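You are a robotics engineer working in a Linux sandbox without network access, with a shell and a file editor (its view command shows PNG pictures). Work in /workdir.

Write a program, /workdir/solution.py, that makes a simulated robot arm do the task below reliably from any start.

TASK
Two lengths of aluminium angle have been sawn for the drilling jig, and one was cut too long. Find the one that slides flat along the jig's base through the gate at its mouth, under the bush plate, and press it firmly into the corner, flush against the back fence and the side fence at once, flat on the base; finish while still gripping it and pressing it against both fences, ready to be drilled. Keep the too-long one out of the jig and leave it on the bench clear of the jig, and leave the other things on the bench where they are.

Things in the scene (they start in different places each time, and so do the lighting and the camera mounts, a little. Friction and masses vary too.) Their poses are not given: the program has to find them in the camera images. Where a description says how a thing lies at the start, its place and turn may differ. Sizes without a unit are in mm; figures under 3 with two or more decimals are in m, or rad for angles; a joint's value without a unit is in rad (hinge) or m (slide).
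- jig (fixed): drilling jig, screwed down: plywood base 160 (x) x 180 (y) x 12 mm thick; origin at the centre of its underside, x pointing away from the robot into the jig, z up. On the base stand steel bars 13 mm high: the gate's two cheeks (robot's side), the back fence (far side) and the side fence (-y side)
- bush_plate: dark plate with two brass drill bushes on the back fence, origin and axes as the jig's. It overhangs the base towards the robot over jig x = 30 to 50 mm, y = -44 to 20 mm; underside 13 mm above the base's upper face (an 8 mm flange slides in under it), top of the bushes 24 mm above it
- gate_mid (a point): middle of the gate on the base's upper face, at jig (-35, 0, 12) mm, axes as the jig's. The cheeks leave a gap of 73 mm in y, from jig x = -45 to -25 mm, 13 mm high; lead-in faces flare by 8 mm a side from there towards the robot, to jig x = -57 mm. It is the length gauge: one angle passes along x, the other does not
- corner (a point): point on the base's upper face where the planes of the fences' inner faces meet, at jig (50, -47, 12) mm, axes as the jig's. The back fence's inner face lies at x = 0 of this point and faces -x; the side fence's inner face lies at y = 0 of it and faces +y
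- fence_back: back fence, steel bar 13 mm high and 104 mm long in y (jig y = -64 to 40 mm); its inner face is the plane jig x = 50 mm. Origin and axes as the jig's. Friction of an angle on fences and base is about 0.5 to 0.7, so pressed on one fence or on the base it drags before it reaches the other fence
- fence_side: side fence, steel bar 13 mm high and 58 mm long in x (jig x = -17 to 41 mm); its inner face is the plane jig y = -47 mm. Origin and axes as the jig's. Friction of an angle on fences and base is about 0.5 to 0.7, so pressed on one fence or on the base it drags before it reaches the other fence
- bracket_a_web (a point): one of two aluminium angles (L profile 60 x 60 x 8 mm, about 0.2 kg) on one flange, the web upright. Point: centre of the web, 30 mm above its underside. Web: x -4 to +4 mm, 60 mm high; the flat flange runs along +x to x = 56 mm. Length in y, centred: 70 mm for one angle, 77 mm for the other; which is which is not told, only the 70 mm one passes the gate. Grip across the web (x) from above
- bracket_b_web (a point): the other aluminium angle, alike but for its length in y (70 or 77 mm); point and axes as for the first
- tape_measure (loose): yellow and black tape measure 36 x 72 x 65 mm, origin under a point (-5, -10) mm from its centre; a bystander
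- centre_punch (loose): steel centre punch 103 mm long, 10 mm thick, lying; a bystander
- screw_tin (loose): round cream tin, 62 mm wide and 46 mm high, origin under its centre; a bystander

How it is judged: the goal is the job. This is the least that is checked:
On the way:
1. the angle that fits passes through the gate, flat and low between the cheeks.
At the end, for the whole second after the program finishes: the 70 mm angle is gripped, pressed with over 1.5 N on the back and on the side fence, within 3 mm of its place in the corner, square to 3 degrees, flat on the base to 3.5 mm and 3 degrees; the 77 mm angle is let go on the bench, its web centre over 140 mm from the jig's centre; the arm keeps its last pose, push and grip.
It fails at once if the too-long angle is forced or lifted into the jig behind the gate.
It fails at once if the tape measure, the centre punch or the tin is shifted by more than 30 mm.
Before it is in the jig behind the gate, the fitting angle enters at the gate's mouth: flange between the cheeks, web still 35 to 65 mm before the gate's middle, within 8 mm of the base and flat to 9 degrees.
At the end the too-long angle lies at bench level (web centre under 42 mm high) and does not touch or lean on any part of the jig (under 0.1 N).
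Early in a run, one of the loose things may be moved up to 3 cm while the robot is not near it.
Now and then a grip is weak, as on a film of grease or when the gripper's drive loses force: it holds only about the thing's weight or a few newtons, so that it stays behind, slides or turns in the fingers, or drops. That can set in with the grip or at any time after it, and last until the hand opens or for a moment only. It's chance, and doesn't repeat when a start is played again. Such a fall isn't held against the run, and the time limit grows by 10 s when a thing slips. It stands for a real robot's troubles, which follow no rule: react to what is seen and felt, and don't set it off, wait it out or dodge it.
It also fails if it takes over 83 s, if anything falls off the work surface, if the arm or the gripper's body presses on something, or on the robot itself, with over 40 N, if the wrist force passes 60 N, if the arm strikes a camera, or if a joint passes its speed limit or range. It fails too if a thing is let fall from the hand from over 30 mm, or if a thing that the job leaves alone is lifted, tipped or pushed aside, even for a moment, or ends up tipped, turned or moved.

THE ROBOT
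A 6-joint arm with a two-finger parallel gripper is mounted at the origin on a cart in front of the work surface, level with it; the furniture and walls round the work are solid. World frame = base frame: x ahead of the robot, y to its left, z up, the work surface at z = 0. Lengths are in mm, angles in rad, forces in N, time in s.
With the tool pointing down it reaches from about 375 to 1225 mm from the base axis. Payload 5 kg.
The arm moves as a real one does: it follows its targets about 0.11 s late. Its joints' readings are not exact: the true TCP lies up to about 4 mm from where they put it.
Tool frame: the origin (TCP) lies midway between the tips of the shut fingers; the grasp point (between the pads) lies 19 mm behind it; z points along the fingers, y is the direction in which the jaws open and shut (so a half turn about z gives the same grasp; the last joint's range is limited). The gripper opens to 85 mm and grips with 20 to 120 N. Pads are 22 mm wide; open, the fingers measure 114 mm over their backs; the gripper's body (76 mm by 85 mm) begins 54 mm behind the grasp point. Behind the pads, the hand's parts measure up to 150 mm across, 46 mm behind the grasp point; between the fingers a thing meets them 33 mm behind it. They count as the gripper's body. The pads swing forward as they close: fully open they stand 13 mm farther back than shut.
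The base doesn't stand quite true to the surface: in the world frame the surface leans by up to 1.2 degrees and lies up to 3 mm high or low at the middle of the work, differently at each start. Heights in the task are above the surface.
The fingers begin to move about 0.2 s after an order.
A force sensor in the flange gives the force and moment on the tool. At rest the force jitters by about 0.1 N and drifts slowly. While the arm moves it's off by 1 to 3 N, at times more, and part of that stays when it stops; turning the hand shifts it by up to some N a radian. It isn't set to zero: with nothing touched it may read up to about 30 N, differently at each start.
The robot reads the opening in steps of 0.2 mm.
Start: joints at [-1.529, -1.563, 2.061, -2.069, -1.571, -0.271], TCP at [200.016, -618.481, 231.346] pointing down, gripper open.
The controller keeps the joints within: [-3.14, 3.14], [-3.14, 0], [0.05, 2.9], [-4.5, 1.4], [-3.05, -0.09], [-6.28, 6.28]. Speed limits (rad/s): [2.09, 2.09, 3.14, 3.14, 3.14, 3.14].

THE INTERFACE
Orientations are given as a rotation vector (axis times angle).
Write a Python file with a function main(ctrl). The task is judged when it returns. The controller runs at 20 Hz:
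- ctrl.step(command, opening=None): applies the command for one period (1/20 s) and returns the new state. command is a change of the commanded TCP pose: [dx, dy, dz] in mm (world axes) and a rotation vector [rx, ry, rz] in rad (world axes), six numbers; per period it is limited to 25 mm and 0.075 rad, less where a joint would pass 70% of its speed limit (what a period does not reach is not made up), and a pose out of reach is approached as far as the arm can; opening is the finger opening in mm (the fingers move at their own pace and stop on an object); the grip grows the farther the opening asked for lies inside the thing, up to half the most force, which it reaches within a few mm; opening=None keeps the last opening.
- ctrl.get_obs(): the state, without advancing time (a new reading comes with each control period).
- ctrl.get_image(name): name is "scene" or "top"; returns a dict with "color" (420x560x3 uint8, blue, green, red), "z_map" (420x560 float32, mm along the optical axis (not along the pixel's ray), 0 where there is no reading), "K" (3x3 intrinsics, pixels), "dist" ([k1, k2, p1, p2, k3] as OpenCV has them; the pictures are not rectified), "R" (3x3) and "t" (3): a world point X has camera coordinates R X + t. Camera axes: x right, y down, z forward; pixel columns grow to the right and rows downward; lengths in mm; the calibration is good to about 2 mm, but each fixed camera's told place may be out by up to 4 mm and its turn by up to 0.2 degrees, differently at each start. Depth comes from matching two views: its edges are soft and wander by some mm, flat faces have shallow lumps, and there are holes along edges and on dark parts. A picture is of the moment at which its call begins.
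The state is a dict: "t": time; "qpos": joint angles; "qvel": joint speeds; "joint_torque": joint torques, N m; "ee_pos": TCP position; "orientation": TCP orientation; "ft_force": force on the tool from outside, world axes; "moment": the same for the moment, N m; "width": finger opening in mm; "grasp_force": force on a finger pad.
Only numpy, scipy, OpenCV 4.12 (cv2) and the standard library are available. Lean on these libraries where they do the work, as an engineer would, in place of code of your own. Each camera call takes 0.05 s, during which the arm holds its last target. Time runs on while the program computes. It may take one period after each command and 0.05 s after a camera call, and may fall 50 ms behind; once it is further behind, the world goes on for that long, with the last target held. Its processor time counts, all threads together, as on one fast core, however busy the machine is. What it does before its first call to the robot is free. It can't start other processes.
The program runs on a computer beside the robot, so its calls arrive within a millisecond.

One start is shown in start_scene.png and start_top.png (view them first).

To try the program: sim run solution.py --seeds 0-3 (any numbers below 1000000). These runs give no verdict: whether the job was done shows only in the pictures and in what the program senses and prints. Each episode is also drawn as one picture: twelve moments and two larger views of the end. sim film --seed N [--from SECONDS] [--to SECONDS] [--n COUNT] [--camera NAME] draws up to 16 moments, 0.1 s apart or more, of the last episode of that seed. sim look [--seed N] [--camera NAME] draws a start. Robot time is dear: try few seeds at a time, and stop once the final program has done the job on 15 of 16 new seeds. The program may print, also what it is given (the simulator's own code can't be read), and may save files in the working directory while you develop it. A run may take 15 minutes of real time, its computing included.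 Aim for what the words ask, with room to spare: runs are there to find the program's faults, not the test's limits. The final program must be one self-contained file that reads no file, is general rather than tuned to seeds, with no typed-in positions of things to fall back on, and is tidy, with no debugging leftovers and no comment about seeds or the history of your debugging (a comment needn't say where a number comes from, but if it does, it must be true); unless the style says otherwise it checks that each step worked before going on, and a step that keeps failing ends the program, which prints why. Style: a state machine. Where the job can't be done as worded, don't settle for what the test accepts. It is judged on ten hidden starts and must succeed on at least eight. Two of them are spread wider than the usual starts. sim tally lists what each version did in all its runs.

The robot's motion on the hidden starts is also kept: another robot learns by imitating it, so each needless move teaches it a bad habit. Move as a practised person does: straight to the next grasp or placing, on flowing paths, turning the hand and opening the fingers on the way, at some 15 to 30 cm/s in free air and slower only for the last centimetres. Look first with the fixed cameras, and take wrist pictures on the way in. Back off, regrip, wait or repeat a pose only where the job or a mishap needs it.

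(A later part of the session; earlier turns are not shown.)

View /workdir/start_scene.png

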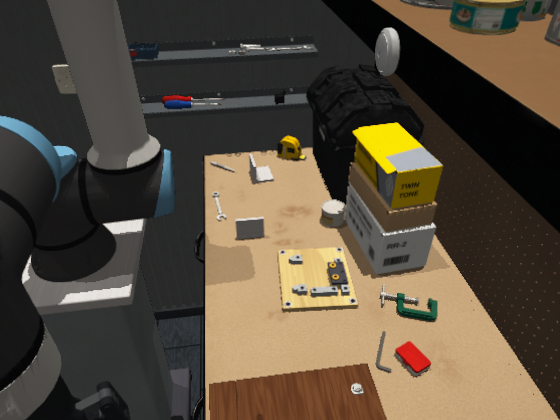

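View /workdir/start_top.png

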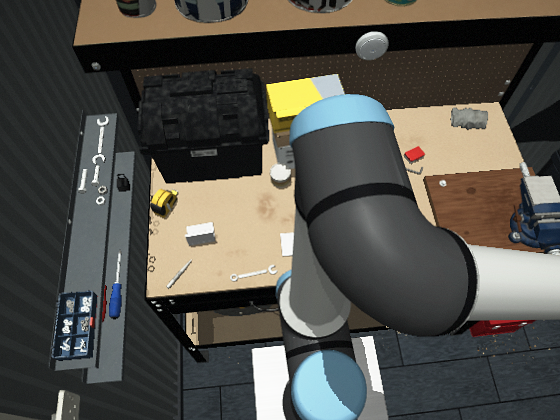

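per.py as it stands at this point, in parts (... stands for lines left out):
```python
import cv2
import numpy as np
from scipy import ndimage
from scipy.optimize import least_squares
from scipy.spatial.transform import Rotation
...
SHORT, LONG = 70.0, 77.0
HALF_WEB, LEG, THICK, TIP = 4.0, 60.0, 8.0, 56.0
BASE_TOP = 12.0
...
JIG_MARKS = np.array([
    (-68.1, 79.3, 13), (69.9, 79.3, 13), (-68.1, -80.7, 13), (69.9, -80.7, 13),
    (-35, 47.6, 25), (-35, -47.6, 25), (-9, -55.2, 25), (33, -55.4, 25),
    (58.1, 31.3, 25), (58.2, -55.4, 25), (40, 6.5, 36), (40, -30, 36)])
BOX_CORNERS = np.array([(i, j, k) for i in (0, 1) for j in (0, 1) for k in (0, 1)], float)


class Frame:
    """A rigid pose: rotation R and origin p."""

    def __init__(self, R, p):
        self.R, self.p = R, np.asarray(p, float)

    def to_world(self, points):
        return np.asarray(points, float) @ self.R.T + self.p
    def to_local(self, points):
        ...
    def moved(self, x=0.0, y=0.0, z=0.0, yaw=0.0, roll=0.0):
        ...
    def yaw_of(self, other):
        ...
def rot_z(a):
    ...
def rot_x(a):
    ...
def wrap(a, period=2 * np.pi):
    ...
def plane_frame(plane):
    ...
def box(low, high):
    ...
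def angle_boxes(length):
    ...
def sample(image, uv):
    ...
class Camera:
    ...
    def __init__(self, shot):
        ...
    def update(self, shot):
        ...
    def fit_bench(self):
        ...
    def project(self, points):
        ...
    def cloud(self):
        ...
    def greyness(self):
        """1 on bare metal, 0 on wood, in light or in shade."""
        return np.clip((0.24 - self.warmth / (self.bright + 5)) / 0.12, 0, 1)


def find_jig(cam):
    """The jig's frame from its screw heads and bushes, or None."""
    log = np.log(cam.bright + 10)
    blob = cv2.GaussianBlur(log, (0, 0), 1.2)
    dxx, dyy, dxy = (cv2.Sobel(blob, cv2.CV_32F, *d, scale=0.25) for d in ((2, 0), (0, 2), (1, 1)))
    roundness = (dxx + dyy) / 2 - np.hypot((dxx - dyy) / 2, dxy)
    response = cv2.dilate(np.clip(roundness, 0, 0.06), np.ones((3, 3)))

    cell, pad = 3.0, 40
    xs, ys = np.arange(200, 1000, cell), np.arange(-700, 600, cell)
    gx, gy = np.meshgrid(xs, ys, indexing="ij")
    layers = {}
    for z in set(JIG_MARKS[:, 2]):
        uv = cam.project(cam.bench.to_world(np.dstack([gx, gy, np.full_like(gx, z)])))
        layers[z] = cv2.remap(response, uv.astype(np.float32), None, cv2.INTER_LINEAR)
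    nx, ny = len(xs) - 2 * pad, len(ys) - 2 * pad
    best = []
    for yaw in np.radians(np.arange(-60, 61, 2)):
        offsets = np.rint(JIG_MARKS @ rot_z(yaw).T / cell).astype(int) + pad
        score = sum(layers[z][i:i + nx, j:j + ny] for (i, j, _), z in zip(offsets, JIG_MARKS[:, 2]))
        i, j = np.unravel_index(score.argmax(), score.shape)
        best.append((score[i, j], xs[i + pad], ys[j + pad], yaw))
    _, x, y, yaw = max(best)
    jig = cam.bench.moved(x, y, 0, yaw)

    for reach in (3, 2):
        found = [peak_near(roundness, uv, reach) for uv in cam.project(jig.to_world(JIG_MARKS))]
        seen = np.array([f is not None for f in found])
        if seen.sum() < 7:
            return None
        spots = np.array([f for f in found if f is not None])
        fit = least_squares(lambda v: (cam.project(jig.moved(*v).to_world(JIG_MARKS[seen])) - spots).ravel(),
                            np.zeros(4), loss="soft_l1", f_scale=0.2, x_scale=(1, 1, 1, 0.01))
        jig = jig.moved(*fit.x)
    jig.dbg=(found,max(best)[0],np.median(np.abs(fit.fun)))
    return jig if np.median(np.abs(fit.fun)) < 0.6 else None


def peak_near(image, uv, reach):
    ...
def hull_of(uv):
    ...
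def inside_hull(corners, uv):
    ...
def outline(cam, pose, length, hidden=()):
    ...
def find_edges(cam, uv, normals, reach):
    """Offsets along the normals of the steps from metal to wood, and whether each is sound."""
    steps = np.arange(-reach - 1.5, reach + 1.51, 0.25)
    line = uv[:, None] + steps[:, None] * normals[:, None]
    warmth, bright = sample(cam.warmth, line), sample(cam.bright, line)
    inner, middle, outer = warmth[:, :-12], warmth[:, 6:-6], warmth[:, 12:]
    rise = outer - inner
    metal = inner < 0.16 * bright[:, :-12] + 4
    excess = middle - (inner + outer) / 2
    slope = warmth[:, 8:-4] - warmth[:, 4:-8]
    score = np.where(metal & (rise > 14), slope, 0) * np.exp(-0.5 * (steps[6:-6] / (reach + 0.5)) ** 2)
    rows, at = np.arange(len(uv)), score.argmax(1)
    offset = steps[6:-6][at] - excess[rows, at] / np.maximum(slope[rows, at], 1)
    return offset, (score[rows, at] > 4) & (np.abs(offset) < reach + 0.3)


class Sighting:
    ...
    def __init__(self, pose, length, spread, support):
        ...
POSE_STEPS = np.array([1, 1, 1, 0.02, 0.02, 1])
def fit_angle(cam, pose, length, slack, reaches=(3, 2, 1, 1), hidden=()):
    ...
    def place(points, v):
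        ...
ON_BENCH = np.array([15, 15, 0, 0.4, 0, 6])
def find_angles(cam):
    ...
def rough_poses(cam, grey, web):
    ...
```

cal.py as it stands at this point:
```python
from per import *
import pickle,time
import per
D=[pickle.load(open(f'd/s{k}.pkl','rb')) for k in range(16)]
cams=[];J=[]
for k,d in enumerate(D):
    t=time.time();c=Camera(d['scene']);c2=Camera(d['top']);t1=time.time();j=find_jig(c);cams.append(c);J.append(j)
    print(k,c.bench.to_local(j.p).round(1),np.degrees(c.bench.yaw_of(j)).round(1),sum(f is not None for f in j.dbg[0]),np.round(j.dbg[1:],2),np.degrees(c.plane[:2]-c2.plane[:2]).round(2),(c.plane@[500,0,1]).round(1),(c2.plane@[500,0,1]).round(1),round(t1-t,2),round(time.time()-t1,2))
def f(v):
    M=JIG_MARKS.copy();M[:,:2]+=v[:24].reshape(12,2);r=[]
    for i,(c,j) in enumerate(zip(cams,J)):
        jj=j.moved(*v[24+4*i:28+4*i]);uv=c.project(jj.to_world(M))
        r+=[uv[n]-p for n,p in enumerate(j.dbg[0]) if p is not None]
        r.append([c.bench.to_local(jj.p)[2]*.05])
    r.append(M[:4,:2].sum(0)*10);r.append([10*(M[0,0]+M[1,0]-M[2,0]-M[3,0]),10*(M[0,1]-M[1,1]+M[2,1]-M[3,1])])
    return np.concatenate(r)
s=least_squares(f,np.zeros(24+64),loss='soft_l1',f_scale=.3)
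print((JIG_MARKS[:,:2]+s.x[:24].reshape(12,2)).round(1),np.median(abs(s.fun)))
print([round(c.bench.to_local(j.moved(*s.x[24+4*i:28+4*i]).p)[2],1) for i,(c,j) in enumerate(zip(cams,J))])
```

```bash
cd /workdir; cat > solution.py <<'E'
"""Pick the aluminium angle that fits, slide it through the jig's gate and press it into the corner.

The angles and the jig are found by fitting their known shapes to the fixed cameras' pictures,
which also tells the short angle from the long one. The last millimetres are done by feel.
Lengths are in mm, angles in rad, forces in N; places are in a frame lying in the bench top.
"""
from collections import Counter, deque
from dataclasses import dataclass
from enum import Enum, auto

import cv2
import numpy as np
from scipy import ndimage
from scipy.optimize import least_squares
from scipy.spatial.transform import Rotation

# An angle's origin lies under the centre of its web; its flange runs along +x.
SHORT, LONG = 70.0, 77.0
EITHER = (SHORT + LONG) / 2
HALF_WEB, LEG, THICK, TIP = 4.0, 60.0, 8.0, 56.0

BASE_TOP = 12.0
# Dark screw heads and bush bores in the jig's frame, measured from pictures.
JIG_MARKS = np.array([
    (-68.1, 79.3, 13), (69.9, 79.3, 13), (-68.1, -80.7, 13), (69.9, -80.7, 13),
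    (-35, 47.6, 25), (-35, -47.6, 25), (-9, -55.2, 25), (33, -55.4, 25),
    (58.1, 31.3, 25), (58.2, -55.4, 25), (40, 6.5, 36), (40, -30, 36)])
# Cheeks, fences and bush plate, each by its lowest and highest corner.
JIG_BARS = [((-57, 36.5, 12), (-25, 58, 25)), ((-57, -58, 12), (-25, -36.5, 25)),
            ((-17, -63, 12), (41, -47, 25)), ((50, -64, 12), (66, 40, 25)),
            ((30, -44, 25), (66, 20, 36))]
# Jig x of the web's centre at the stations of the way in.
AT_MOUTH, AT_LEAD_IN, IN_GATE, ON_BASE, PAST_GATE = -121.0, -109.0, -99.0, -72.0, -18.5
GATE_PLAY = 1.5
SEAT = np.array([50 - TIP, -47 + SHORT / 2])

DT = 0.05
SPEED, ACCEL, TURN_RATE = 280.0, 700.0, 1.25
TOUCH_SPEED, GATE_SPEED, SLIDE_SPEED = 8.0, 13.0, 65.0
MIN_RADIUS = 410.0          # paths keep this far from the arm's base axis
GRIP_HEIGHT = 19.0          # TCP above the angle's underside
LOOK_HEIGHT = 130.0         # TCP height at which the hand hides nothing beneath it
OPENING = 40.0
GIVE = 0.3                  # mm/s of yielding per newton
BASE_FORCE, GUIDE_FORCE, PRESS_FORCE = 2.0, 4.0, 13.0
MIN_SUPPORT = 0.5           # share of an outline that must lie on edges in the picture


# ---------------------------------------------------------------- geometry

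class Frame:
    """A rigid pose: rotation R and origin p."""

    def __init__(self, R=np.eye(3), p=(0, 0, 0)):
        self.R, self.p = R, np.array(p, float)

    def to_outer(self, points):
        return np.asarray(points, float) @ self.R.T + self.p

    def to_local(self, points):
        return (np.asarray(points, float) - self.p) @ self.R

    def moved(self, x=0.0, y=0.0, z=0.0, yaw=0.0, roll=0.0):
        return Frame(self.R @ rot_z(yaw) @ rot_x(roll), self.to_outer((x, y, z)))

    @property
    def yaw(self):
        return np.arctan2(self.R[1, 0], self.R[0, 0])

    @property
    def roll(self):
        return np.arcsin(self.R[2, 1])


def rot_z(a):
    c, s = np.cos(a), np.sin(a)
    return np.array([[c, -s, 0], [s, c, 0], [0, 0, 1]])


def rot_x(a):
    c, s = np.cos(a), np.sin(a)
    return np.array([[1, 0, 0], [0, c, -s], [0, s, c]])


def upright(p, yaw):
    return Frame(rot_z(yaw), p)


def plane_frame(plane):
    """The frame lying in the plane z = a x + b y + c, over the world's origin."""
    a, b, c = plane
    return Frame(Rotation.from_rotvec((b, -a, 0)).as_matrix(), (0, 0, c))


def wrap(a, period=2 * np.pi):
    return (a + period / 2) % period - period / 2


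def apart(a, b):
    return np.hypot(a[0] - b[0], a[1] - b[1])


def ease(u):
    u = np.clip(u, 0, 1)
    return u * u * (3 - 2 * u)


def beyond(value, band):
    return value - np.clip(value, -band, band)


def box(low, high):
    return np.where(list(np.ndindex(2, 2, 2)), high, low).astype(float)


def angle_boxes(length):
    """An angle's web and flange."""
    h = length / 2
    return (box((-HALF_WEB, -h, THICK), (HALF_WEB, h, LEG)),
            box((-HALF_WEB, -h, 0), (TIP, h, THICK)))


def hand_solids(opening):
    """Fingers, knuckles and body round the TCP, z up and the jaws along x."""
    g = opening / 2
    knuckles = np.vstack([box((-g - 24, -16, 32), (g + 24, 16, 33)),
                          box((-g - 64, -22, 72), (g + 64, 22, 100))])
    return [box((g, -12, -1), (g + 15, 12, 40)), box((-g - 15, -12, -1), (-g, 12, 40)),
            knuckles, box((-42, -42, 70), (42, 42, 300))]


def over_angle(pose, points, margin):
    """Which points lie within a margin of an angle's footprint."""
    x, y, _ = pose.to_local(points).T
    return (x > -HALF_WEB - margin) & (x < TIP + margin) & (np.abs(y) < LONG / 2 + margin)


# ---------------------------------------------------------------- seeing

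class Camera:
    """A fixed camera and its latest picture, in the frame of the bench as this camera sees it."""

    def __init__(self, ctrl, name):
        self.ctrl, self.name = ctrl, name
        shot = self.snap()
        self.K, self.dist = np.array(shot["K"]), np.array(shot["dist"])
        R = np.array(shot["R"])
        centre = -np.array(shot["t"]) @ R
        rows, cols = self.depth.shape
        grid = np.dstack(np.meshgrid(np.arange(cols), np.arange(rows))).astype(np.float32)
        flat = cv2.undistortPoints(grid.reshape(-1, 1, 2), self.K, self.dist)
        rays = np.dstack([flat.reshape(rows, cols, 2), np.ones((rows, cols))]) @ R
        self.plane = self.fit_bench(centre + rays[::3, ::3] * self.depth[::3, ::3, None])
        bench = plane_frame(self.plane)
        self.pose = Frame(bench.R.T @ R.T, bench.to_local(centre))
        self.rays = (rays @ bench.R).astype(np.float32)

    def snap(self):
        shot = self.ctrl.get_image(self.name)
        self.depth = np.where(shot["z_map"] > 0, shot["z_map"], np.float32("nan"))
        self.bright = shot["color"][..., 2].astype(np.float32)
        self.warmth = self.bright - shot["color"][..., 0]      # about nil on metal, high on wood
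        return shot

    def fit_bench(self, pts):
        """The largest wooden plane near z = 0."""
        wood = (self.warmth > 0.12 * self.bright)[::3, ::3]
        pts = pts[wood & (np.abs(pts[..., 2]) < 25) & (pts[..., 0] > 250)]
        A = np.c_[pts[:, :2], np.ones(len(pts))]
        slopes = np.linspace(-0.024, 0.024, 9)
        votes = []
        for a in slopes:
            for b in slopes:
                level = pts[:, 2] - A @ (a, b, -60)
                count = np.convolve(np.bincount(np.clip(level, 0, 120).astype(int)), np.ones(5), "same")
                votes.append((count.max(), a, b, count.argmax() - 59.5))
        plane = np.array(max(votes)[1:])
        for _ in range(5):
            near = np.abs(A @ plane - pts[:, 2]) < 4.5
            plane = np.linalg.lstsq(A[near], pts[near, 2], rcond=None)[0]
        return plane

    def raise_bench(self, rise):
        """Correct the bench's height, and the scale of the depth with it."""
        self.rays *= 1 - rise / self.pose.p[2]
        self.pose.p[2] -= rise
        self.plane[2] += rise

    def project(self, points):
        c = self.pose.to_local(points)
        xy = c[..., :2] / c[..., 2:]
        r2 = (xy ** 2).sum(-1, keepdims=True)
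        k1, k2, p1, p2, k3 = self.dist
        xy = xy * (1 + r2 * (k1 + r2 * (k2 + r2 * k3)) + 2 * xy @ [[p2], [p1]]) + r2 * (p2, p1)
        return xy * self.K.diagonal()[:2] + self.K[:2, 2]

    def cloud(self):
        """Every pixel's point; NaN where there is no depth."""
        return self.rays * self.depth[..., None] + self.pose.p.astype(np.float32)

    def greyness(self):
        """1 on bare metal, 0 on wood, in light or in shade."""
        return np.clip((0.24 - self.warmth / (self.bright + 5)) / 0.12, 0, 1)

    def sag(self, point, seen):
        """How far a thing at point must have sunk to look as if it had moved level to seen."""
        ray = self.pose.p - point
        return (seen - point)[:2] @ ray[:2] * ray[2] / (ray[:2] @ ray[:2])


def sample(image, uv):
    return cv2.remap(image, uv.astype(np.float32), None, cv2.INTER_LINEAR)


def find_jig(cam):
    """The jig's frame from its screw heads and bushes, or None."""
    smooth = cv2.GaussianBlur(np.log(cam.bright + 10), (0, 0), 1.2)
    dxx, dyy, dxy = (cv2.Sobel(smooth, cv2.CV_32F, *d, scale=0.25) for d in ((2, 0), (0, 2), (1, 1)))
    dark_spots = (dxx + dyy) / 2 - np.hypot((dxx - dyy) / 2, dxy)
    response = cv2.dilate(np.clip(dark_spots, 0, 0.06), np.ones((3, 3)))

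    cell, pad = 3.0, 40
    gx, gy = np.mgrid[200:1000:cell, -700:600:cell]
    layers = {z: sample(response, cam.project(np.dstack([gx, gy, np.full_like(gx, z)])))
              for z in set(JIG_MARKS[:, 2])}
    nx, ny = np.subtract(gx.shape, 2 * pad)
    matches = []
    for yaw in np.radians(np.arange(-60, 61, 2)):
        offsets = np.rint(JIG_MARKS @ rot_z(yaw).T / cell).astype(int) + pad
        score = sum(layers[z][i:i + nx, j:j + ny] for (i, j, _), z in zip(offsets, JIG_MARKS[:, 2]))
        at = tuple(np.add(np.unravel_index(score.argmax(), score.shape), pad))
        matches.append((score.max(), gx[at], gy[at], yaw))
    _, x, y, yaw = max(matches)
    jig = upright((x, y, 0), yaw)

    for reach in (3, 2):
        spots = np.array([peak_near(dark_spots, uv, reach) for uv in cam.project(jig.to_outer(JIG_MARKS))])
        seen = ~np.isnan(spots[:, 0])
        if seen.sum() < 7:
            return None
        fit = least_squares(lambda v: (cam.project(jig.moved(*v).to_outer(JIG_MARKS)) - spots)[seen].ravel(),
                            np.zeros(4), loss="soft_l1", f_scale=0.2, x_scale=(1, 1, 1, 0.01))
        jig = jig.moved(*fit.x)
    return jig if np.median(np.abs(fit.fun)) < 0.6 else None


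def peak_near(image, uv, reach):
    """The sub-pixel place of a clear peak within reach of uv, or NaN."""
    u, v = np.rint(uv).astype(int)
    if reach < u < image.shape[1] - reach - 1 and reach < v < image.shape[0] - reach - 1:
        _, top, _, (du, dv) = cv2.minMaxLoc(image[v - reach:v + reach + 1, u - reach:u + reach + 1])
        u, v = u + du - reach, v + dv - reach
        patch = image[v - 1:v + 2, u - 1:u + 2]
        if top > 0.02 and patch.max() <= top:
            return np.add((u - 1, v - 1), ndimage.center_of_mass(np.clip(patch - 0.3 * top, 0, None))[::-1])
    return np.full(2, np.nan)


@dataclass(eq=False)
class Sighting:
    """An angle fitted to a picture."""
    pose: Frame
    length: float
    support: float
    length_variance: float = np.inf
    refusals: int = 0           # times the gate has stopped it


def hull_of(uv):
    """The indices of a convex hull's corners, and the outward normals of its edges."""
    order = cv2.convexHull(uv.astype(np.float32), returnPoints=False)[:, 0]
    edge = uv[np.roll(order, -1)] - uv[order]
    return order, edge[:, ::-1] * (1, -1) / np.maximum(np.hypot(*edge.T), 1e-9)[:, None]


def outline(cam, pose, length, solids):
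    """Points on an angle's outline, in its own frame, and the outline's normals in the picture.

    Stretches that the other solids hide, or form the background to, are left out."""
    boxes = angle_boxes(length)
    shapes = [cam.project(s) for s in [pose.to_outer(b) for b in boxes] + list(solids)]
    hulls = [hull_of(uv) for uv in shapes]
    points, normals = [], []
    for corners, uv, (order, normal) in zip(boxes, shapes, hulls):
        for a, b, n in zip(order, np.roll(order, -1), normal):
            span = np.hypot(*(uv[b] - uv[a]))
            share = np.arange(1.0, span - 0.9)[:, None] / max(span, 1)
            points.append(corners[a] + share * (corners[b] - corners[a]))
            normals.append(np.tile(n, (len(share), 1)))
    points, normals = np.vstack(points), np.vstack(normals)
    probes = cam.project(pose.to_outer(points)) + np.multiply.outer((0.3, 2.0), normals)
    clear = np.ones(len(points), bool)
    for uv, (order, normal) in zip(shapes, hulls):
        clear &= ((probes @ normal.T - (uv[order] * normal).sum(1)).max(2) > 0).all(0)
    return points[clear], normals[clear]


def find_edges(cam, uv, normals, reach):
    """Offsets along the normals of the steps from metal to wood, and whether each is sound."""
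    steps = np.arange(-reach - 1.5, reach + 1.51, 0.25)
    line = uv[:, None] + steps[:, None] * normals[:, None]
    warmth, bright = sample(cam.warmth, line), sample(cam.bright, line)
    steps, inner, middle, outer = steps[6:-6], warmth[:, :-12], warmth[:, 6:-6], warmth[:, 12:]
    slope = warmth[:, 8:-4] - warmth[:, 4:-8]
    metal_to_wood = (inner < 0.16 * bright[:, :-12] + 4) & (outer - inner > 14)
    score = np.where(metal_to_wood, slope, 0) * np.exp(-0.5 * (steps / (reach + 0.5)) ** 2)
    best = np.arange(len(uv)), score.argmax(1)
    offset = steps[best[1]] - (middle - (inner + outer) / 2)[best] / np.maximum(slope[best], 1)
    return offset, (score[best] > 4) & (np.abs(offset) < reach + 0.3)


def fit_angle(cam, pose, length, solids=(), xy=15.0, yaw=0.4, roll=1e-4, stretch=6.0):
    """Pull an angle's outline onto the picture's edges, keeping its height.

    xy, yaw, roll and stretch say how far each may be expected to differ from the guess."""
    slack = np.array([xy, xy, yaw, roll, stretch])
    v = np.zeros(5)

    def posed(v):
        return pose.moved(v[0], v[1], 0, v[2], v[3])

    def place(points, v):
        return cam.project(posed(v).to_outer(points * (1, 1 + v[4] / length, 1)))

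    for reach in (4, 3, 2, 1, 1):
        points, normals = outline(cam, posed(v), length, solids)
        if len(points) < 8:
            return Sighting(pose, length, 0.0)
        uv = place(points, v)
        offset, sound = find_edges(cam, uv, normals, reach)
        J = np.stack([((place(points, v + d) - uv) * normals).sum(1) / d.sum()
                      for d in np.diag([0.1, 0.1, 0.002, 0.002, 0.1])], 1)
        change = np.zeros(5)
        for scale in np.sqrt(reach) * np.array([1.5, 0.8, 0.4, 0.3]):
            weight = 4 * sound / (1 + ((offset - J @ change) / scale) ** 2)
            H = J.T @ (J * weight[:, None]) + np.diag(slack ** -2)
            change = np.linalg.solve(H, J.T @ (weight * offset) - v / slack ** 2)
        v += change
    support = np.mean(sound & (np.abs(offset - J @ change) < 0.6))
    return Sighting(posed(v), length + v[4], support, np.linalg.inv(H)[4, 4])


def rough_poses(cam, grey, centre):
    """The few poses with the web near a point whose silhouettes match the picture best."""
    uv0, *moved = cam.project(centre + [(0, 0, 20), (1, 0, 20), (0, 1, 20)])
    mm_per_pixel = np.linalg.inv(moved - uv0)
    half, reach = 40, 7
    window = cv2.getRectSubPix(grey, (2 * (half + reach) + 1,) * 2, tuple(uv0))
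    boxes = angle_boxes(EITHER)
    scores, poses = [], []
    for yaw in np.radians(np.arange(0, 360, 10)):
        shape = np.zeros((2 * half + 1,) * 2, np.float32)
        for corners in boxes:
            uv = cam.project(upright(centre, yaw).to_outer(corners)) - uv0 + half
            cv2.fillConvexPoly(shape, cv2.convexHull(np.rint(uv * 16).astype(np.int32)), 1, shift=4)
        rim = shape - cv2.GaussianBlur(shape, (0, 0), 2.5)
        _, score, _, at = cv2.minMaxLoc(cv2.matchTemplate(window, rim, cv2.TM_CCORR))
        scores.append(score / np.linalg.norm(rim))
        poses.append(upright(centre + np.r_[np.subtract(at, reach) @ mm_per_pixel, 0], yaw))
    peaks = np.flatnonzero(scores == ndimage.maximum_filter1d(scores, 5, mode="wrap"))
    return [poses[i] for i in sorted(peaks, key=lambda i: -scores[i])[:3]]


def find_angles(cam, jig, solids=()):
    """Sightings of the angles that stand in view, on the bench or on the jig, the best first."""
    cloud, grey = cam.cloud(), cam.greyness()
    pts = cloud[(cloud[..., 2] > 28) & (cloud[..., 2] < 95) & (cloud[..., 0] > 280) & (grey > 0.7)]
    on_jig = (np.abs(jig.to_local(pts)[:, :2]) < (80, 90)).all(1)
    pts = pts[~on_jig | (pts[:, 2] > 42)]
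    if not len(pts):
        return []
    index = tuple(((pts[:, :2] - pts[:, :2].min(0)) / 5).astype(int).T)
    count = np.zeros(np.max(index, 1) + 1)
    np.add.at(count, index, 1)
    labels, n = ndimage.label(ndimage.uniform_filter(count, 3) > 0.5)
    found = []
    for web in (pts[labels[index] == k] for k in range(1, n + 1)):
        if len(web) < 25 or np.ptp(web[:, :2], axis=0).max() > 130:
            continue
        centre = web.mean(0).astype(float)
        centre[2] = BASE_TOP if (np.abs(jig.to_local(centre)[:2]) < (85, 95)).all() else 0
        if not 42 < np.percentile(web[:, 2], 95) - centre[2] < 74:
            continue
        fits = [fit_angle(cam, pose, EITHER, solids) for pose in rough_poses(cam, grey, centre)
                if np.median(np.abs(pose.to_local(web)[:, 0])) < 15]
        found += sorted(fits, key=lambda s: -s.support)[:1]
    return sorted((s for s in found if s.support > MIN_SUPPORT), key=lambda s: -s.support)


class Terrain:
    """What stands on the bench besides the angles, and where the bench is bare."""

    CELL = 5.0

    def __init__(self, cameras, angles):
        gx, gy = np.mgrid[250:900:self.CELL, -500:550:self.CELL]
        self.cells = np.dstack([gx, gy, np.zeros_like(gx)])
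        bare = np.zeros(gx.shape, bool)
        things = []
        for cam in cameras:
            cloud = cam.cloud()
            on_angle = np.zeros(cloud.shape[:2], np.uint8)
            for angle in angles:
                uv = cam.project(angle.pose.to_outer(np.vstack(angle_boxes(LONG))))
                cv2.fillConvexPoly(on_angle, cv2.convexHull(np.rint(uv).astype(np.int32)), 1)
            on_angle = cv2.dilate(on_angle, np.ones((9, 9))) > 0
            height = cloud[..., 2]
            things.append(cloud[(height > 12) & (height < 150) & ~on_angle][::2])
            wood = (np.abs(height) < 7) & (cam.greyness() < 0.7)
            wood = cv2.medianBlur((wood | on_angle).astype(np.float32), 3)
            bare |= sample(wood, cam.project(self.cells)) > 0.5
        self.things = np.vstack(things)
        self.room = ndimage.distance_transform_edt(np.pad(bare, 1))[1:-1, 1:-1] * self.CELL

    def free_spot(self, near, yaw, jig, others):
        """The handiest place, clear of the jig and of the other angles, to stand an angle at this yaw."""
        webs = self.cells - rot_z(yaw) @ ((TIP - HALF_WEB) / 2, 0, 0)
        room = self.room
        for other in others:
            room = np.minimum(room, np.linalg.norm(self.cells - other.pose.to_outer((26, 0, 0)), axis=2) - 50)
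        cost = np.linalg.norm(webs[..., :2] - near[:2], axis=2) + 8 * np.maximum(70 - room, 0)
        cost[(room < 52) | (np.linalg.norm(webs - jig.p, axis=2) < 160)
             | (np.linalg.norm(webs, axis=2) < MIN_RADIUS)
             | (np.linalg.norm(self.cells - jig.to_outer((AT_MOUTH + 26, 0, 0)), axis=2) < 110)] = np.inf
        return webs[np.unravel_index(cost.argmin(), cost.shape)] if np.isfinite(cost.min()) else None


# ---------------------------------------------------------------- moving

def arch(start, end, top, run):
    """A dense path of (x, y, z, yaw) that goes over at height top and comes down vertically.

    It rises and falls within run of its ends, turns on the way and bows round the arm's base."""
    span = max(apart(start, end), 1e-3)
    run = min(run, span / 2)
    u = np.linspace(0, 1, 40)
    if start[2] > top:
        out = np.c_[(span - run) * u, top + (start[2] - top) * (1 - ease(u))]
    else:
        out = np.c_[run * u ** 2, top + (start[2] - top) * (1 - u) ** 2]
    side = np.vstack([out, np.c_[span - run * (1 - u) ** 2, top + (end[2] - top) * u ** 2]])
    along = np.r_[0, np.cumsum(np.linalg.norm(np.diff(side, axis=0), axis=1))]
    even = np.linspace(0, along[-1], max(int(along[-1] / 2), 20))
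    share = np.interp(even, along, side[:, 0]) / span
    xy = start[:2] + share[:, None] * (end[:2] - start[:2])
    radius, bow = np.hypot(*xy.T), np.sin(np.pi * share)
    least = min(MIN_RADIUS, radius[0], radius[-1])
    xy *= (1 + max(((least - radius) / (bow + 0.05)).max(), 0) * bow / radius)[:, None]
    yaw = start[3] + (end[3] - start[3]) * (share + ease(share)) / 2
    return np.c_[xy, np.interp(even, along, side[:, 1]), yaw]


def steered(path, change, within):
    """The path with a change of pose blended in over its first millimetres."""
    along = np.r_[0, np.cumsum(np.linalg.norm(np.diff(path[:, :3], axis=0), axis=1))]
    return path + np.outer(ease(along / min(within, along[-1])), change)


def timed(path, start_speed, end_speed, top_speed):
    """One pose per period along a path, within the limits on speed, acceleration and turning."""
    delta = np.diff(path, axis=0)
    ds = np.maximum(np.hypot(np.linalg.norm(delta[:, :3], axis=1), 60 * delta[:, 3]), 1e-6)
    bend = np.r_[0, np.linalg.norm(np.diff(delta[:, :3] / ds[:, None], axis=0), axis=1) / ds[1:]]
    limit = np.minimum(TURN_RATE * ds / (np.abs(delta[:, 3]) + 1e-9), np.sqrt(1.3 * ACCEL / (bend + 1e-9)))
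    v = np.minimum(np.r_[limit, end_speed], top_speed)
    v[0] = min(v[0], start_speed)
    for i in range(len(ds)):
        v[i + 1] = min(v[i + 1], np.sqrt(v[i] ** 2 + 2 * ACCEL * ds[i]))
    for i in reversed(range(len(ds))):
        v[i] = min(v[i], np.sqrt(v[i + 1] ** 2 + 1.2 * ACCEL * ds[i]))
    t = np.r_[0, np.cumsum(2 * ds / (v[1:] + v[:-1] + 1e-6))]
    ticks = np.linspace(0, t[-1], int(t[-1] / DT) + 2)[1:]
    return np.stack([np.interp(ticks, t, c) for c in path.T], 1)


class Arm:
    """The hand, kept square to the bench. A pose is the TCP's (x, y, z, yaw); at yaw 0 the jaws open along x."""

    TOOL_AXES = np.array([[0, 1, 0], [1, 0, 0], [0, 0, -1.0]])

    def __init__(self, ctrl, bench):
        self.ctrl, self.bench = ctrl, bench
        self.obs = ctrl.get_obs()
        self.attitude = Rotation.from_rotvec(self.obs["orientation"])
        self.target = np.r_[self.position, self.yaw]
        self.speed = 0.0
        self.readings = deque([self.obs["ft_force"] @ bench.R] * 5, maxlen=5)
        self.tare()

    @property
    def position(self):
        return self.bench.to_local(self.obs["ee_pos"])

    @property
    def yaw(self):
        return Frame(self.bench.R.T @ Rotation.from_rotvec(self.obs["orientation"]).as_matrix() @ self.TOOL_AXES).yaw

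    @property
    def force(self):
        return self.readings[-1] - self.zero

    @property
    def earlier_reading(self):
        return np.median(list(self.readings)[:3], axis=0)

    @property
    def jolt(self):
        """The change of force over the last few periods, which the sensor's drift leaves alone."""
        return self.readings[-1] - self.earlier_reading

    @property
    def empty(self):
        return self.obs["width"] < THICK / 2

    @property
    def gripping(self):
        return abs(self.obs["width"] - THICK) < 3 and self.obs["grasp_force"] > 25

    def tare(self):
        self.zero = self.earlier_reading

    def step(self, pose=None, opening=None):
        pose = self.target if pose is None else np.array(pose, float)
        wanted = Rotation.from_matrix(self.bench.R @ rot_z(pose[3]) @ self.TOOL_AXES)
        spin = (wanted * self.attitude.inv()).as_rotvec()
        spin[:2] = np.clip(spin[:2], -0.003, 0.003)
        shift = self.bench.R @ (pose - self.target)[:3]
        self.obs = self.ctrl.step(np.r_[shift, spin], opening)
        self.attitude = Rotation.from_rotvec(spin) * self.attitude
        self.target, self.speed = pose, np.linalg.norm(shift) / DT
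        self.readings.append(self.obs["ft_force"] @ self.bench.R)

    def drift(self, velocity):
        self.step(self.target + np.r_[velocity, 0] * DT)

    def halt(self):
        """Stop where the hand is, rather than where its target has run ahead to."""
        self.step(np.r_[self.target[:3] + np.clip(self.position - self.target[:3], -8, 8), self.target[3]])
        self.step()

    def follow(self, path, end_speed=0.0, top_speed=SPEED):
        """Move along a path, yielding after each period so that the caller can watch and break off."""
        for pose in timed(path, self.speed, end_speed, top_speed):
            self.step(pose)
            yield pose

    def go(self, path, top_speed=SPEED):
        for _ in self.follow(path, top_speed=top_speed):
            pass

    def line_to(self, point):
        return np.linspace(self.target, np.r_[point, self.target[3]], 30)

    def touch_down(self, lowest):
        """Sink slowly until something is felt, and zero the force at its value just before."""
        while self.target[2] > lowest and not self.empty:
            self.drift((0, 0, -TOUCH_SPEED))
            self.tare()
            if self.force[2] > 2.5:
                self.step(np.r_[self.target[:2], self.position[2] + 0.03 * self.force[2], self.target[3]])
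                return True
        return False

    def release(self, opening):
        for _ in range(20):
            self.step(opening=opening)
            if self.obs["width"] > opening - 4:
                return

    def close(self):
        for _ in range(22):
            self.step(opening=0)
            if self.gripping or self.empty:
                break
        self.step()
        return self.gripping

    def wrist_turn(self, place, yaw):
        """Roughly the last joint's value with the hand at this place and yaw."""
        swing = np.arctan2(place[1], place[0]) - np.arctan2(self.target[1], self.target[0])
        return self.obs["qpos"][5] + swing - (yaw - self.target[3])


# ---------------------------------------------------------------- the job

class State(Enum):
    LOOK = auto()
    CHOOSE = auto()
    REACH = auto()
    GRIP = auto()
    CARRY = auto()
    LOWER = auto()
    SLIDE = auto()
    PRESS = auto()
    INSPECT = auto()
    REGRIP = auto()
    BACK_OUT = auto()
    PUT_DOWN = auto()
    FIND = auto()
    DONE = auto()


class GiveUp(Exception):
    pass


class Job:
    """Each state is the method of its name; it checks its own work and returns the next state."""

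    MAX_VISITS = 6

    def __init__(self, ctrl):
        self.ctrl = ctrl
        self.scene = self.top = self.arm = self.jig = self.terrain = self.home = None
        self.angles = []
        self.angle = None               # the one being handled
        self.clearing = False           # it is only being moved out of the way
        self.to_arm = np.zeros(3)       # from the scene camera's places to the arm's
        self.offset = np.zeros(3)       # from the TCP to the held angle as the scene camera sees it
        self.flip = 0.0                 # from the hand's yaw to the held angle's
        self.sag = 0.0                  # how far it may have slid down in the fingers
        self.loose = False              # it sits badly in the fingers
        self.trouble = "none"

    def run(self):
        state, visits = State.LOOK, Counter()
        try:
            while state is not State.DONE:
                visits[state] += 1
                if visits[state] > self.MAX_VISITS:
                    raise GiveUp(f"it keeps failing; last trouble: {self.trouble}")
                state = getattr(self, state.name.lower())()
        except GiveUp as reason:
            print(f"Stopped in {state.name}: {reason}")

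    def mishap(self, trouble, state):
        self.trouble = trouble
        print(f"{self.ctrl.get_obs()['t']:.1f} s: {trouble}; next {state.name}")
        return state

    # ---- the way in

    def look(self):
        """Find the bench, the jig and both angles, and measure the angles."""
        self.scene, self.top = Camera(self.ctrl, "scene"), Camera(self.ctrl, "top")
        self.jig = find_jig(self.scene)
        if self.jig is None:
            return self.mishap("the jig is not seen", State.LOOK)
        self.scene.raise_bench(self.jig.p[2])       # the jig's size gives range better than depth does
        self.jig.p[2] = 0
        self.angles = self.survey()[:2]
        if not any(a.length < EITHER for a in self.angles) and len(self.angles) < 2:
            return self.mishap("no angle that fits is seen", State.LOOK)
        self.terrain = Terrain((self.scene, self.top), self.angles)

        # The bench lies nearer to z = 0 than either camera's error, so its height is drawn towards 0.
        middle = np.r_[np.mean([self.jig.p] + [a.pose.p for a in self.angles], axis=0)[:2], 1]
        plane = 0.7 * self.scene.plane + 0.3 * self.top.plane
        plane[2] += (0.3 * self.scene.plane + 0.1 * self.top.plane - plane) @ middle
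        self.arm = Arm(self.ctrl, plane_frame(plane))
        self.home = self.arm.target
        return State.CHOOSE

    def choose(self):
        """Take the shorter angle, unless the longer one must first be moved clear of the jig."""
        fitting, *spare = sorted(self.angles, key=lambda a: a.length + 5 * a.refusals)
        mouth = self.jig.to_outer([(x, y, 0) for x in range(-140, -79, 10) for y in range(-40, 41, 10)])
        in_the_way = [a for a in spare if apart(a.pose.p, self.jig.p) < 144 or over_angle(a.pose, mouth, 3).any()]
        self.clearing = bool(in_the_way)
        self.angle = in_the_way[0] if in_the_way else fitting
        return State.REACH

    def reach(self):
        """Swing over to the angle, look at it once more from just above, and come down astride its web."""
        arm, angle = self.arm, self.angle
        grip = self.grip_pose()
        path = arch(arm.target, grip, LOOK_HEIGHT, 80)
        last_look = max(np.argmax(np.linalg.norm(path[:, :2] - grip[:2], axis=1) < 22), 1)
        arm.step(opening=OPENING)
        for _ in arm.follow(path[:last_look + 1], end_speed=130):
            if np.linalg.norm(arm.jolt) > 12:
                return self.bumped()

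        self.scene.snap()
        seen = fit_angle(self.scene, angle.pose, angle.length, self.solids(), stretch=0.5)
        if seen.support < max(0.85 * angle.support, MIN_SUPPORT):
            seen = self.pick_out(find_angles(self.scene, self.jig, self.solids()))
            if seen is None:
                return self.mishap("the angle is not where it was", State.FIND)
        change = np.r_[seen.pose.p - angle.pose.p, wrap(seen.pose.yaw - angle.pose.yaw, np.pi)]
        angle.pose = seen.pose
        for _ in arm.follow(steered(path[last_look:], change, 40), top_speed=170):
            if np.linalg.norm(arm.jolt) > 8:
                return self.bumped()
            if arm.target[2] < grip[2] + 6:
                arm.step(opening=0) if False else None
        return State.GRIP

    def grip(self):
        """Close on the web."""
        arm = self.arm
        if not arm.close():
            return self.mishap("the fingers do not hold the web", State.FIND)
        self.flip = np.pi * np.round((self.angle.pose.yaw - arm.target[3]) / np.pi)
        self.offset = self.angle.pose.p - arm.position
        self.sag = 0.0
        return State.PUT_DOWN if self.clearing else State.CARRY

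    def carry(self):
        """Take the angle to just above the base before the gate, watching that it stays in the fingers."""
        arm = self.arm
        hover = self.jig.to_outer((AT_MOUTH, 0, BASE_TOP + 4.5))
        path = self.route(hover, self.jig.yaw)
        lifted = np.argmax(path[:, 2] > min(path[0, 2] + 32, path[:, 2].max() - 3))
        arriving = max(np.argmax(np.linalg.norm(path[:, :2] - path[-1, :2], axis=1) < 30), lifted + 1)

        if not self.convey(path[:lifted + 1], 150):
            return self.lost_hold()
        self.see_in_hand()
        if self.sag > 14:
            return self.mishap("the angle did not come up with the hand", State.PUT_DOWN)
        if not self.convey(path[lifted:arriving + 1], 110):
            return self.lost_hold()
        seen = self.see_in_hand()
        if seen is None or self.sag > 16 or abs(seen.pose.roll) > 0.14:
            return self.mishap("the angle has shifted in the fingers", State.PUT_DOWN)
        change = np.r_[(self.held_pose().p - seen.pose.p)[:2], self.sag, 0]
        self.offset -= (*change[:2], 0)
        if not self.convey(steered(path[arriving:], change, 40), TOUCH_SPEED):
            return self.lost_hold()
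        return State.LOWER

    def lower(self):
        """Set the flange on the base and see exactly where it lies before the gate."""
        arm = self.arm
        expected = BASE_TOP - self.offset[2]
        felt = arm.touch_down(expected - 6)
        if arm.empty:
            return self.lost_hold()
        slid = arm.target[2] - expected
        seen = self.see_on_base()
        if seen is None or abs(seen.pose.roll) > 0.12:
            self.sag = max(slid, 0) + 8
            return self.mishap("the angle does not lie flat before the gate", State.PUT_DOWN)
        self.loose = not felt or abs(slid) > 6 or abs(seen.pose.roll) > 0.045
        return State.SLIDE

    def slide(self):
        """Slide through the gate, yielding sideways to the cheeks and keeping a light touch on the base."""
        arm = self.arm
        lane, speed, trail = 0.0, 0.0, deque(maxlen=30)
        while True:
            x, y = self.in_jig()
            force = arm.force @ self.jig.R
            if x > IN_GATE + 4:         # between the cheeks it cannot be farther off than the gate's play
                self.offset -= self.jig.R[:, 1] * beyond(y, GATE_PLAY)
                lane, y = np.clip((lane, y), -GATE_PLAY, GATE_PLAY)
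            if x > PAST_GATE - 1:
                return State.PRESS
            if arm.empty:
                return self.lost_hold()
            if x > ON_BASE and (self.loose or not arm.gripping):
                return self.mishap("the angle sits badly in the fingers", State.REGRIP)
            trail.append(x)
            if len(trail) == trail.maxlen and x - trail[0] < 1:
                if x > ON_BASE:
                    return self.mishap("the angle sticks in the gate", State.REGRIP)
                return self.mishap("the gate stops the angle", State.BACK_OUT)

            lane += 2 * GIVE * np.clip(beyond(force[1], 1.5), -10, 10) * DT
            if x < IN_GATE:
                wanted = max(GATE_SPEED, 5 * (AT_LEAD_IN - x))
                if x > AT_LEAD_IN - 5 and abs(lane - y) > 2:
                    wanted = 0.0
            else:
                wanted = self.approach_speed(SEAT[0] - x)
            speed = min(wanted, speed + 10)
            resisted = np.clip((8 + force[0]) / 4, -0.3, 1)
            forward = speed if resisted == 1 else resisted * min(speed, GATE_SPEED)
            sideways = np.clip((lane - y) / DT, -20, 20)
            arm.drift(self.jig.R @ (forward, sideways, self.ride(force)))

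    def press(self):
        """Find the side fence, slide along it to the back fence, then push on both alike."""
        arm = self.arm
        towards = np.array([1, -1])
        touched = np.full(2, np.nan)        # the gaps to the back and side fence at which each was felt
        steady = 0
        for _ in range(160):
            gap = (SEAT - self.in_jig()) * towards
            force = arm.force @ self.jig.R
            push = -force[:2] * towards
            felt = np.isnan(touched) & (gap < 4) & (push > 3 + 0.6 * (np.maximum(push[::-1], 0) + BASE_FORCE))
            touched[felt] = gap[felt]
            if not arm.gripping or (gap < -4.5).any() or (touched - gap > 2.5).any():
                return self.mishap("the angle slips in the fingers", State.REGRIP)

            free = np.isnan(touched)
            wanted = GUIDE_FORCE if free.any() else PRESS_FORCE
            speed = np.where(free, [self.approach_speed(g) for g in gap], np.clip(GIVE * (wanted - push), -5, 4))
            speed[1] = min(speed[1], arm.speed + 10, 35)
            if free.all() and gap[0] < 2.5:
                speed[0] = 0
            if (push > 25).any():
                speed = np.minimum(speed, GIVE * (25 - push))
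            arm.drift(self.jig.R @ (*speed * towards, self.ride(force)))

            settled = not free.any() and (np.abs(push - PRESS_FORCE) < 1.5).all() and 0 < force[2] < 5
            steady = steady + 1 if settled else 0
            if steady >= 5:
                return State.INSPECT
        return self.mishap("the push on the fences does not build up", State.REGRIP)

    def inspect(self):
        """See that the angle lies in the corner, and feel that it is still pressed there."""
        self.scene.snap()
        seated = self.jig.moved(*SEAT, BASE_TOP)
        seen = fit_angle(self.scene, seated, SHORT, self.solids(), xy=4, yaw=0.005, stretch=0.3)
        if seen.support > MIN_SUPPORT and apart(seen.pose.p, seated.p) > 3:
            return self.mishap("the angle is not seen in the corner", State.REGRIP)
        self.arm.step()
        push = self.arm.force @ self.jig.R[:, :2] * (-1, 1)
        if not self.arm.gripping or push.min() < PRESS_FORCE - 4:
            return self.mishap("the push on the fences has faded", State.REGRIP)
        print(f"The angle is pressed with {push[0]:.0f} N on the back fence and {push[1]:.0f} N on the side fence.")
        return State.DONE

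    # ---- mishaps

    def regrip(self):
        """Let the angle settle on the jig's base and take it afresh."""
        arm = self.arm
        force = np.clip(arm.force, -15, 15)
        arm.step(arm.target + np.r_[0.06 * force[:2], 0, 0])
        arm.release(22)
        seen = self.see_on_base(SHORT)
        if seen is None:
            raise GiveUp("the angle is not seen on the jig's base")
        along = self.jig.R[:, 1] * ((seen.pose.p + self.to_arm - arm.target[:3]) @ self.jig.R[:, 1])
        arm.go(arm.line_to(np.r_[(arm.target[:3] + along)[:2], BASE_TOP + GRIP_HEIGHT]), top_speed=60)
        arm.step()
        arm.step()
        arm.tare()
        if not arm.close():
            return self.mishap("the fingers do not hold the web", State.REGRIP)
        self.offset = seen.pose.p - arm.target[:3]
        self.see_on_base(SHORT)
        self.loose = False
        return State.SLIDE if self.in_jig()[0] < PAST_GATE - 1 else State.PRESS

    def back_out(self):
        """Draw an angle that the gate has stopped back from the cheeks."""
        self.angle.refusals += 1
        back = self.jig.R @ (AT_MOUTH - self.in_jig()[0], 0, 2)
        self.arm.go(self.arm.line_to(self.arm.target[:3] + back), top_speed=60)
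        return State.PUT_DOWN

    def put_down(self):
        """Stand the angle on a bare spot of the bench and let go."""
        arm, held = self.arm, self.held_pose()
        spot = self.terrain.free_spot(held.p, held.yaw, self.jig, self.others())
        if spot is None:
            raise GiveUp("there is no bare spot to put the angle down on")
        hover = spot + (0, 0, self.sag + 8)
        if apart(spot, held.p) < 25 and not self.clearing:
            path = arm.line_to(np.r_[arm.target[:2], min(hover[2] - self.offset[2], arm.target[2])])
        else:
            path = self.route(hover, held.yaw)
        for _ in arm.follow(path, TOUCH_SPEED, top_speed=180):
            if arm.empty or np.linalg.norm(arm.jolt) > 10:
                arm.halt()
                break
        arm.touch_down(GRIP_HEIGHT - 5)
        return State.FIND

    def find(self):
        """Let go, lift the hand clear and find the angle again; if the arm hides it, from the start pose."""
        arm = self.arm
        arm.release(OPENING)
        arm.go(arm.line_to(np.r_[arm.target[:2], max(arm.target[2], LOOK_HEIGHT)]))
        for retreat in (False, True):
            if retreat:
                arm.go(arch(arm.target, np.r_[self.home[:3], arm.target[3]], self.home[2], 150))
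            arm.step()
            arm.step()
            self.scene.snap()
            self.top.snap()
            seen = self.pick_out(self.survey(self.solids()))
            if seen is not None:
                self.angle.pose, self.angle.support = seen.pose, seen.support
                return State.CHOOSE
        raise GiveUp("the angle is not seen standing on its flange anywhere")

    def bumped(self):
        self.arm.halt()
        return self.mishap("the hand met something", State.FIND)

    def lost_hold(self):
        self.arm.halt()
        if self.arm.empty:
            return self.mishap("the angle has dropped", State.FIND)
        self.see_in_hand()
        return self.mishap("the grip is weak or the angle met something", State.PUT_DOWN)

    # ---- shared by the states

    def others(self):
        return [a for a in self.angles if a is not self.angle]

    def survey(self, solids=()):
        """The angles in both cameras' latest pictures, placed as the scene camera sees them."""
        angles = find_angles(self.scene, self.jig, solids)
        extra, disagreement = [], []
        for above in find_angles(self.top, self.jig, solids):
            same = next((a for a in angles if apart(a.pose.p, above.pose.p) < 30), None)
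            if same is None:
                extra.append(above)
            elif abs(wrap(same.pose.yaw - above.pose.yaw)) < 0.15:
                disagreement.append(above.pose.p - same.pose.p)
                same.length = np.average([same.length, above.length],
                                         weights=[above.length_variance, same.length_variance])
        if disagreement:
            self.to_arm = np.mean(disagreement, axis=0) / 2
        for above in extra:
            above.pose.p -= 2 * self.to_arm
        return sorted(angles + extra, key=lambda a: -a.support)

    def pick_out(self, sightings):
        """The best sighting that is not of the other angle."""
        return next((s for s in sightings if all(apart(s.pose.p, a.pose.p) > 45 for a in self.others())), None)

    def solids(self):
        """The hand and the jig's bars, as the scene camera sees them."""
        hand = upright(self.arm.position - self.to_arm, self.arm.yaw)
        return ([hand.to_outer(s) for s in hand_solids(self.arm.obs["width"])]
                + [self.jig.to_outer(box(*bar)) for bar in JIG_BARS])

    def grip_pose(self):
        """The grip on the web that needs the least turning and leaves the wrist room for the turn to the jig."""
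        arm, pose = self.arm, self.angle.pose
        nearest = arm.target[3] + wrap(pose.yaw - arm.target[3], np.pi)
        onward = wrap(self.jig.yaw - pose.yaw)
        yaw = min((nearest, nearest - np.pi, nearest + np.pi), key=lambda a: (
            max(abs(arm.wrist_turn(pose.p, a)), abs(arm.wrist_turn(self.jig.p, a + onward))) > 5.8,
            abs(a - arm.target[3])))
        return np.r_[pose.p + self.to_arm + (0, 0, GRIP_HEIGHT), yaw]

    def held_pose(self):
        return upright(self.arm.position + self.offset, self.arm.yaw + self.flip)

    def in_jig(self):
        """Jig x and y of the place to which the held angle's web is being sent."""
        return self.jig.to_local(self.arm.target[:3] + self.offset)[:2]

    def route(self, place, yaw):
        """The lowest, roundest arch that takes the held angle to a place clear over all other things."""
        arm = self.arm
        end = np.r_[place - self.offset, arm.target[3] + wrap(yaw - self.flip - arm.target[3])]
        grid = np.mgrid[-HALF_WEB:TIP + 1:15, -LONG / 2:LONG / 2 + 1:LONG / 5, LEG:LEG + 1].reshape(3, -1).T
        things = np.vstack([self.terrain.things] + [a.pose.to_outer(grid) for a in self.others()])
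        low, high = np.sort([arm.target[:2], end[:2]], axis=0)
        things = things[((things[:, :2] > low - 110) & (things[:, :2] < high + 110)).all(1)]
        for height, run in ((48, 70), (48, 30), (65, 70), (88, 70), (88, 30), (100, 10)):
            path = arch(arm.target, end, max(height + self.sag - self.offset[2], end[2] + 10), run)
            poses = [upright(p[:3] + self.offset - (0, 0, self.sag), p[3] + self.flip) for p in path[::6]]
            # The margins shrink towards the ends, where the angle stands close to things by right.
            spare = [min(apart(p.p, poses[0].p), apart(p.p, place), 35) for p in poses]
            if not any((over_angle(p, things, s) & (things[:, 2] > p.p[2] - 0.4 * s)).any()
                       for p, s in zip(poses, spare) if s > 4):
                break
        return path

    def convey(self, path, end_speed):
        """Follow a path for as long as the grip holds and nothing is met."""
        arm = self.arm
        return all(arm.gripping and np.linalg.norm(arm.jolt) < 12 for _ in arm.follow(path, end_speed))

    def see_in_hand(self):
        """Sight the carried angle, and reckon how far it may have slid down; None if it is not made out."""
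        self.scene.snap()
        held, solids = self.held_pose(), self.solids()
        seen = None
        for drop in np.arange(0, min(held.p[2], 40) + 8, 12):
            fit = fit_angle(self.scene, held.moved(z=-drop), self.angle.length, solids,
                            xy=8, yaw=0.03, roll=0.1, stretch=0.5)
            if fit.support > (seen.support + 0.1 if seen else MIN_SUPPORT):
                seen = fit
                self.sag = max(drop + self.scene.sag(held.p, fit.pose.p), 0)
            if fit.support > 0.85:
                break
        return seen

    def see_on_base(self, length=None):
        """Sight the angle that rests on the jig's base and tie its place to the hand's; None if not made out."""
        self.scene.snap()
        held, solids = self.held_pose(), self.solids()
        rest = upright(np.r_[held.p[:2], BASE_TOP], held.yaw)
        seen = None
        for aside in (0, -9, 9, -18, 18):
            fit = fit_angle(self.scene, rest.moved(y=aside), length or self.angle.length, solids,
                            xy=8, yaw=0.03, roll=0.05, stretch=0.5)
            if fit.support > (seen.support + 0.1 if seen else MIN_SUPPORT):
                seen = fit
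            if fit.support > 0.85:
                break
        if seen:
            self.offset = np.r_[seen.pose.p[:2], BASE_TOP] - self.arm.position
        return seen

    @staticmethod
    def approach_speed(gap):
        return np.clip(5 * (gap - 1.5), 4, SLIDE_SPEED)

    @staticmethod
    def ride(force):
        """The vertical speed that keeps a light touch on the base."""
        return np.clip(GIVE * (force[2] - BASE_FORCE), -1, 6)


def main(ctrl):
    Job(ctrl).run()
E
python3 - <<'E'
s=open('solution.py').read()
s=s.replace('''            if arm.target[2] < grip[2] + 6:
                arm.step(opening=0) if False else None
''','')
open('solution.py','w').write(s)
E
cat > t2.py <<'E'
from solution import *
import pickle,time
class C:
    def __init__(s,d):s.d=d
    def get_image(s,n):return s.d[n]
    def get_obs(s):return s.d['obs']
for k in range(16):
    d=pickle.load(open(f'd/s{k}.pkl','rb'));j=Job(C(d));t=time.process_time();st=j.look();t=time.process_time()-t;j.choose()
    g=j.grip_pose();j.arm.target=g;j.flip=np.pi*np.round((j.angle.pose.yaw-g[3])/np.pi);j.offset=j.angle.pose.p-g[:3]
    t2=time.process_time();p=j.route(j.jig.to_outer((AT_MOUTH,0,16.5)),j.jig.yaw);t2=time.process_time()-t2
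    print(k,st.name,'%.2f %.3f'%(t,t2),[(round(float(a.length),1),round(float(a.support),2)) for a in j.angles],j.to_arm.round(1),j.clearing,'top',p[:,2].max().round()-19,'T',len(timed(p,0,8,SPEED))*.05,j.angle.pose.p.round(),j.terrain.free_spot(j.angle.pose.p,j.angle.pose.yaw,j.jig,j.others()).round(),j.terrain.free_spot(p[-1],j.jig.yaw,j.jig,j.others()).round(),p[-1].round())
# in-hand fits on the probe run
L,I,X=pickle.load(open('d/r0.pkl','rb'))
c=C({'scene':I[0][2],'top':I[1][2],'obs':L[0][0]});j=Job(c);j.look();j.choose();j.flip=0
ts=np.array([l[0]['t'] for l in L])
for t,n,im in I[4:]:
    if n!='scene':continue
    c.d['scene']=im;j.arm.obs=L[np.argmin(abs(ts-t))][0];j.flip=np.pi*np.round((j.jig.yaw-j.arm.yaw)/np.pi);j.offset=np.r_[-j.to_arm[:2],-19]
    t0=time.time();s=j.see_in_hand() if t<8 else j.see_on_base(70);t0=time.time()-t0
    print(t,j.jig.to_local(s.pose.p).round(1),j.jig.to_local(j.arm.position).round(1),np.degrees([s.pose.yaw-j.jig.yaw,s.pose.roll]).round(1),s.support,j.sag,t0)
E
OMP_NUM_THREADS=1 python3 t2.py
```

```text
0 CHOOSE 0.34 0.002 [(76.6, 1.0), (68.7, 0.92)] [ 0.8 -2.   0. ] False top 48.0 T 1.4500000000000002 [477. -16.   0.] [479. -15.   0.] [ 354. -300.    0.] [ 422. -213.   36.   -3.]
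1 CHOOSE 0.37 0.002 [(68.3, 0.96), (75.8, 0.91)] [-3.2  0.   0. ] False top 48.0 T 1.4000000000000001 [467. -40.   0.] [466. -40.   0.] [ 364. -325.    0.] [ 428. -235.   36.   -3.]
2 CHOOSE 0.41 0.005 [(71.4, 0.98), (76.6, 0.73)] [ 3.2 -1.7  0. ] False top 100.0 T 3.9000000000000004 [512.  91.   0.] [513.  93.   0.] [ 359. -306.    0.] [ 429. -220.   36.   -6.]
3 CHOOSE 0.36 0.002 [(69.0, 1.0), (75.7, 1.0)] [-0.5 -1.3  0. ] False top 48.0 T 1.8 [505.  34.   0.] [504.  34.   0.] [ 394. -321.    0.] [ 439. -222.   36.   -3.]
4 CHOOSE 0.34 0.005 [(68.7, 1.0), (75.7, 0.97)] [ 0.3 -2.   0. ] False top 100.0 T 3.4000000000000004 [435. 159.   0.] [436. 161.   0.] [ 364. -266.    0.] [ 430. -179.   36.   -0.]
5 CHOOSE 0.35 0.004 [(68.6, 0.98), (76.4, 0.97)] [ 0.  -2.5  0. ] False top 88.0 T 2.2 [493. 170.   0.] [494. 170.   0.] [ 379. -238.    0.] [ 445. -151.   36.   -3.]
6 CHOOSE 0.38 0.008 [(76.0, 1.0), (69.2, 0.99)] [ 0.1 -1.3  0. ] False top 100.0 T 3.45 [514. 198.   0.] [512. 197.   0.] [ 399. -104.    0.] [ 399. -258.   36.   -3.]
7 CHOOSE 0.31 0.002 [(68.5, 0.98), (76.4, 0.63)] [ 1.5 -1.7  0. ] False top 48.0 T 2.5 [445. -16.   0.] [447. -16.   0.] [ 359. -292.    0.] [ 421. -201.   36.   -0.]
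8 CHOOSE 0.38 0.008 [(76.1, 0.97), (69.1, 0.76)] [-1.1 -2.2  0. ] False top 100.0 T 3.8000000000000003 [486. 363.   0.] [486. 364.   0.] [ 364. -283.    0.] [ 415. -186.   36.    0.]
9 CHOOSE 0.34 0.006 [(76.4, 0.99), (69.5, 0.94)] [ 4.4 -2.5  0. ] False top 100.0 T 3.5 [407. 289.   0.] [409. 290.   0.] [ 359. -313.    0.] [ 368. -173.   36.   -3.]
10 CHOOSE 0.32 0.003 [(76.7, 1.0), (69.4, 0.99)] [ 1.2 -1.1  0. ] False top 88.0 T 1.9500000000000002 [482.  99.   0.] [481.  99.   0.] [ 364. -221.    0.] [ 441. -142.   36.   -3.]
11 CHOOSE 0.36 0.005 [(77.2, 0.94), (70.2, 0.94)] [0.  0.1 0. ] False top 88.0 T 3.25 [548. 203.   0.] [550. 201.   0.] [419. -65.   0.] [ 344. -223.   36.   -0.]
12 CHOOSE 0.38 0.004 [(69.5, 1.0), (75.7, 0.94)] [-1.5 -1.9  0. ] False top 88.0 T 2.45 [538. 146.   0.] [539. 144.   0.] [ 389. -237.    0.] [ 448. -146.   36.   -0.]
13 CHOOSE 0.39 0.003 [(70.0, 1.0), (76.6, 1.0)] [ 1.9 -1.6  0. ] False top 65.0 T 2.0500000000000003 [455. 132.   0.] [457. 133.   0.] [ 359. -312.    0.] [ 414. -200.   36.   -3.]
14 CHOOSE 0.39 0.007 [(69.2, 1.0), (76.2, 0.98)] [-0.9  0.3  0. ] False top 100.0 T 3.5 [519. 273.   0.] [518. 275.   0.] [ 369. -269.    0.] [ 448. -192.   36.   -3.]
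15 CHOOSE 0.31 0.005 [(75.5, 0.98), (68.9, 0.98)] [0.4 0.7 0. ] False top 88.0 T 2.8000000000000003 [448. 261.   0.] [446. 259.   0.] [504. -60.   0.] [ 382. -210.   36.   -0.]
7.275 [-122.5   -2.6   23.7] [-120.3    0.2   42.7] [-0.3  0.7] 0.9868421052631579 4.897887374898032 0.010230541229248047
9.475 [-122.    -2.8   12. ] [-119.7   -0.2   31.2] [ 0.1 -0.5] 1.0 4.897887374898032 0.00953364372253418
16.325 [-18.8  -1.2  12. ] [-16.2   1.1  32. ] [ 0.  -0.7] 1.0 4.897887374898032 0.009119749069213867
22.875 [ -6.  -11.8  12. ] [-3.5 -9.7 31.8] [0.  0.2] 1.0 4.897887374898032 0.009297609329223633
```

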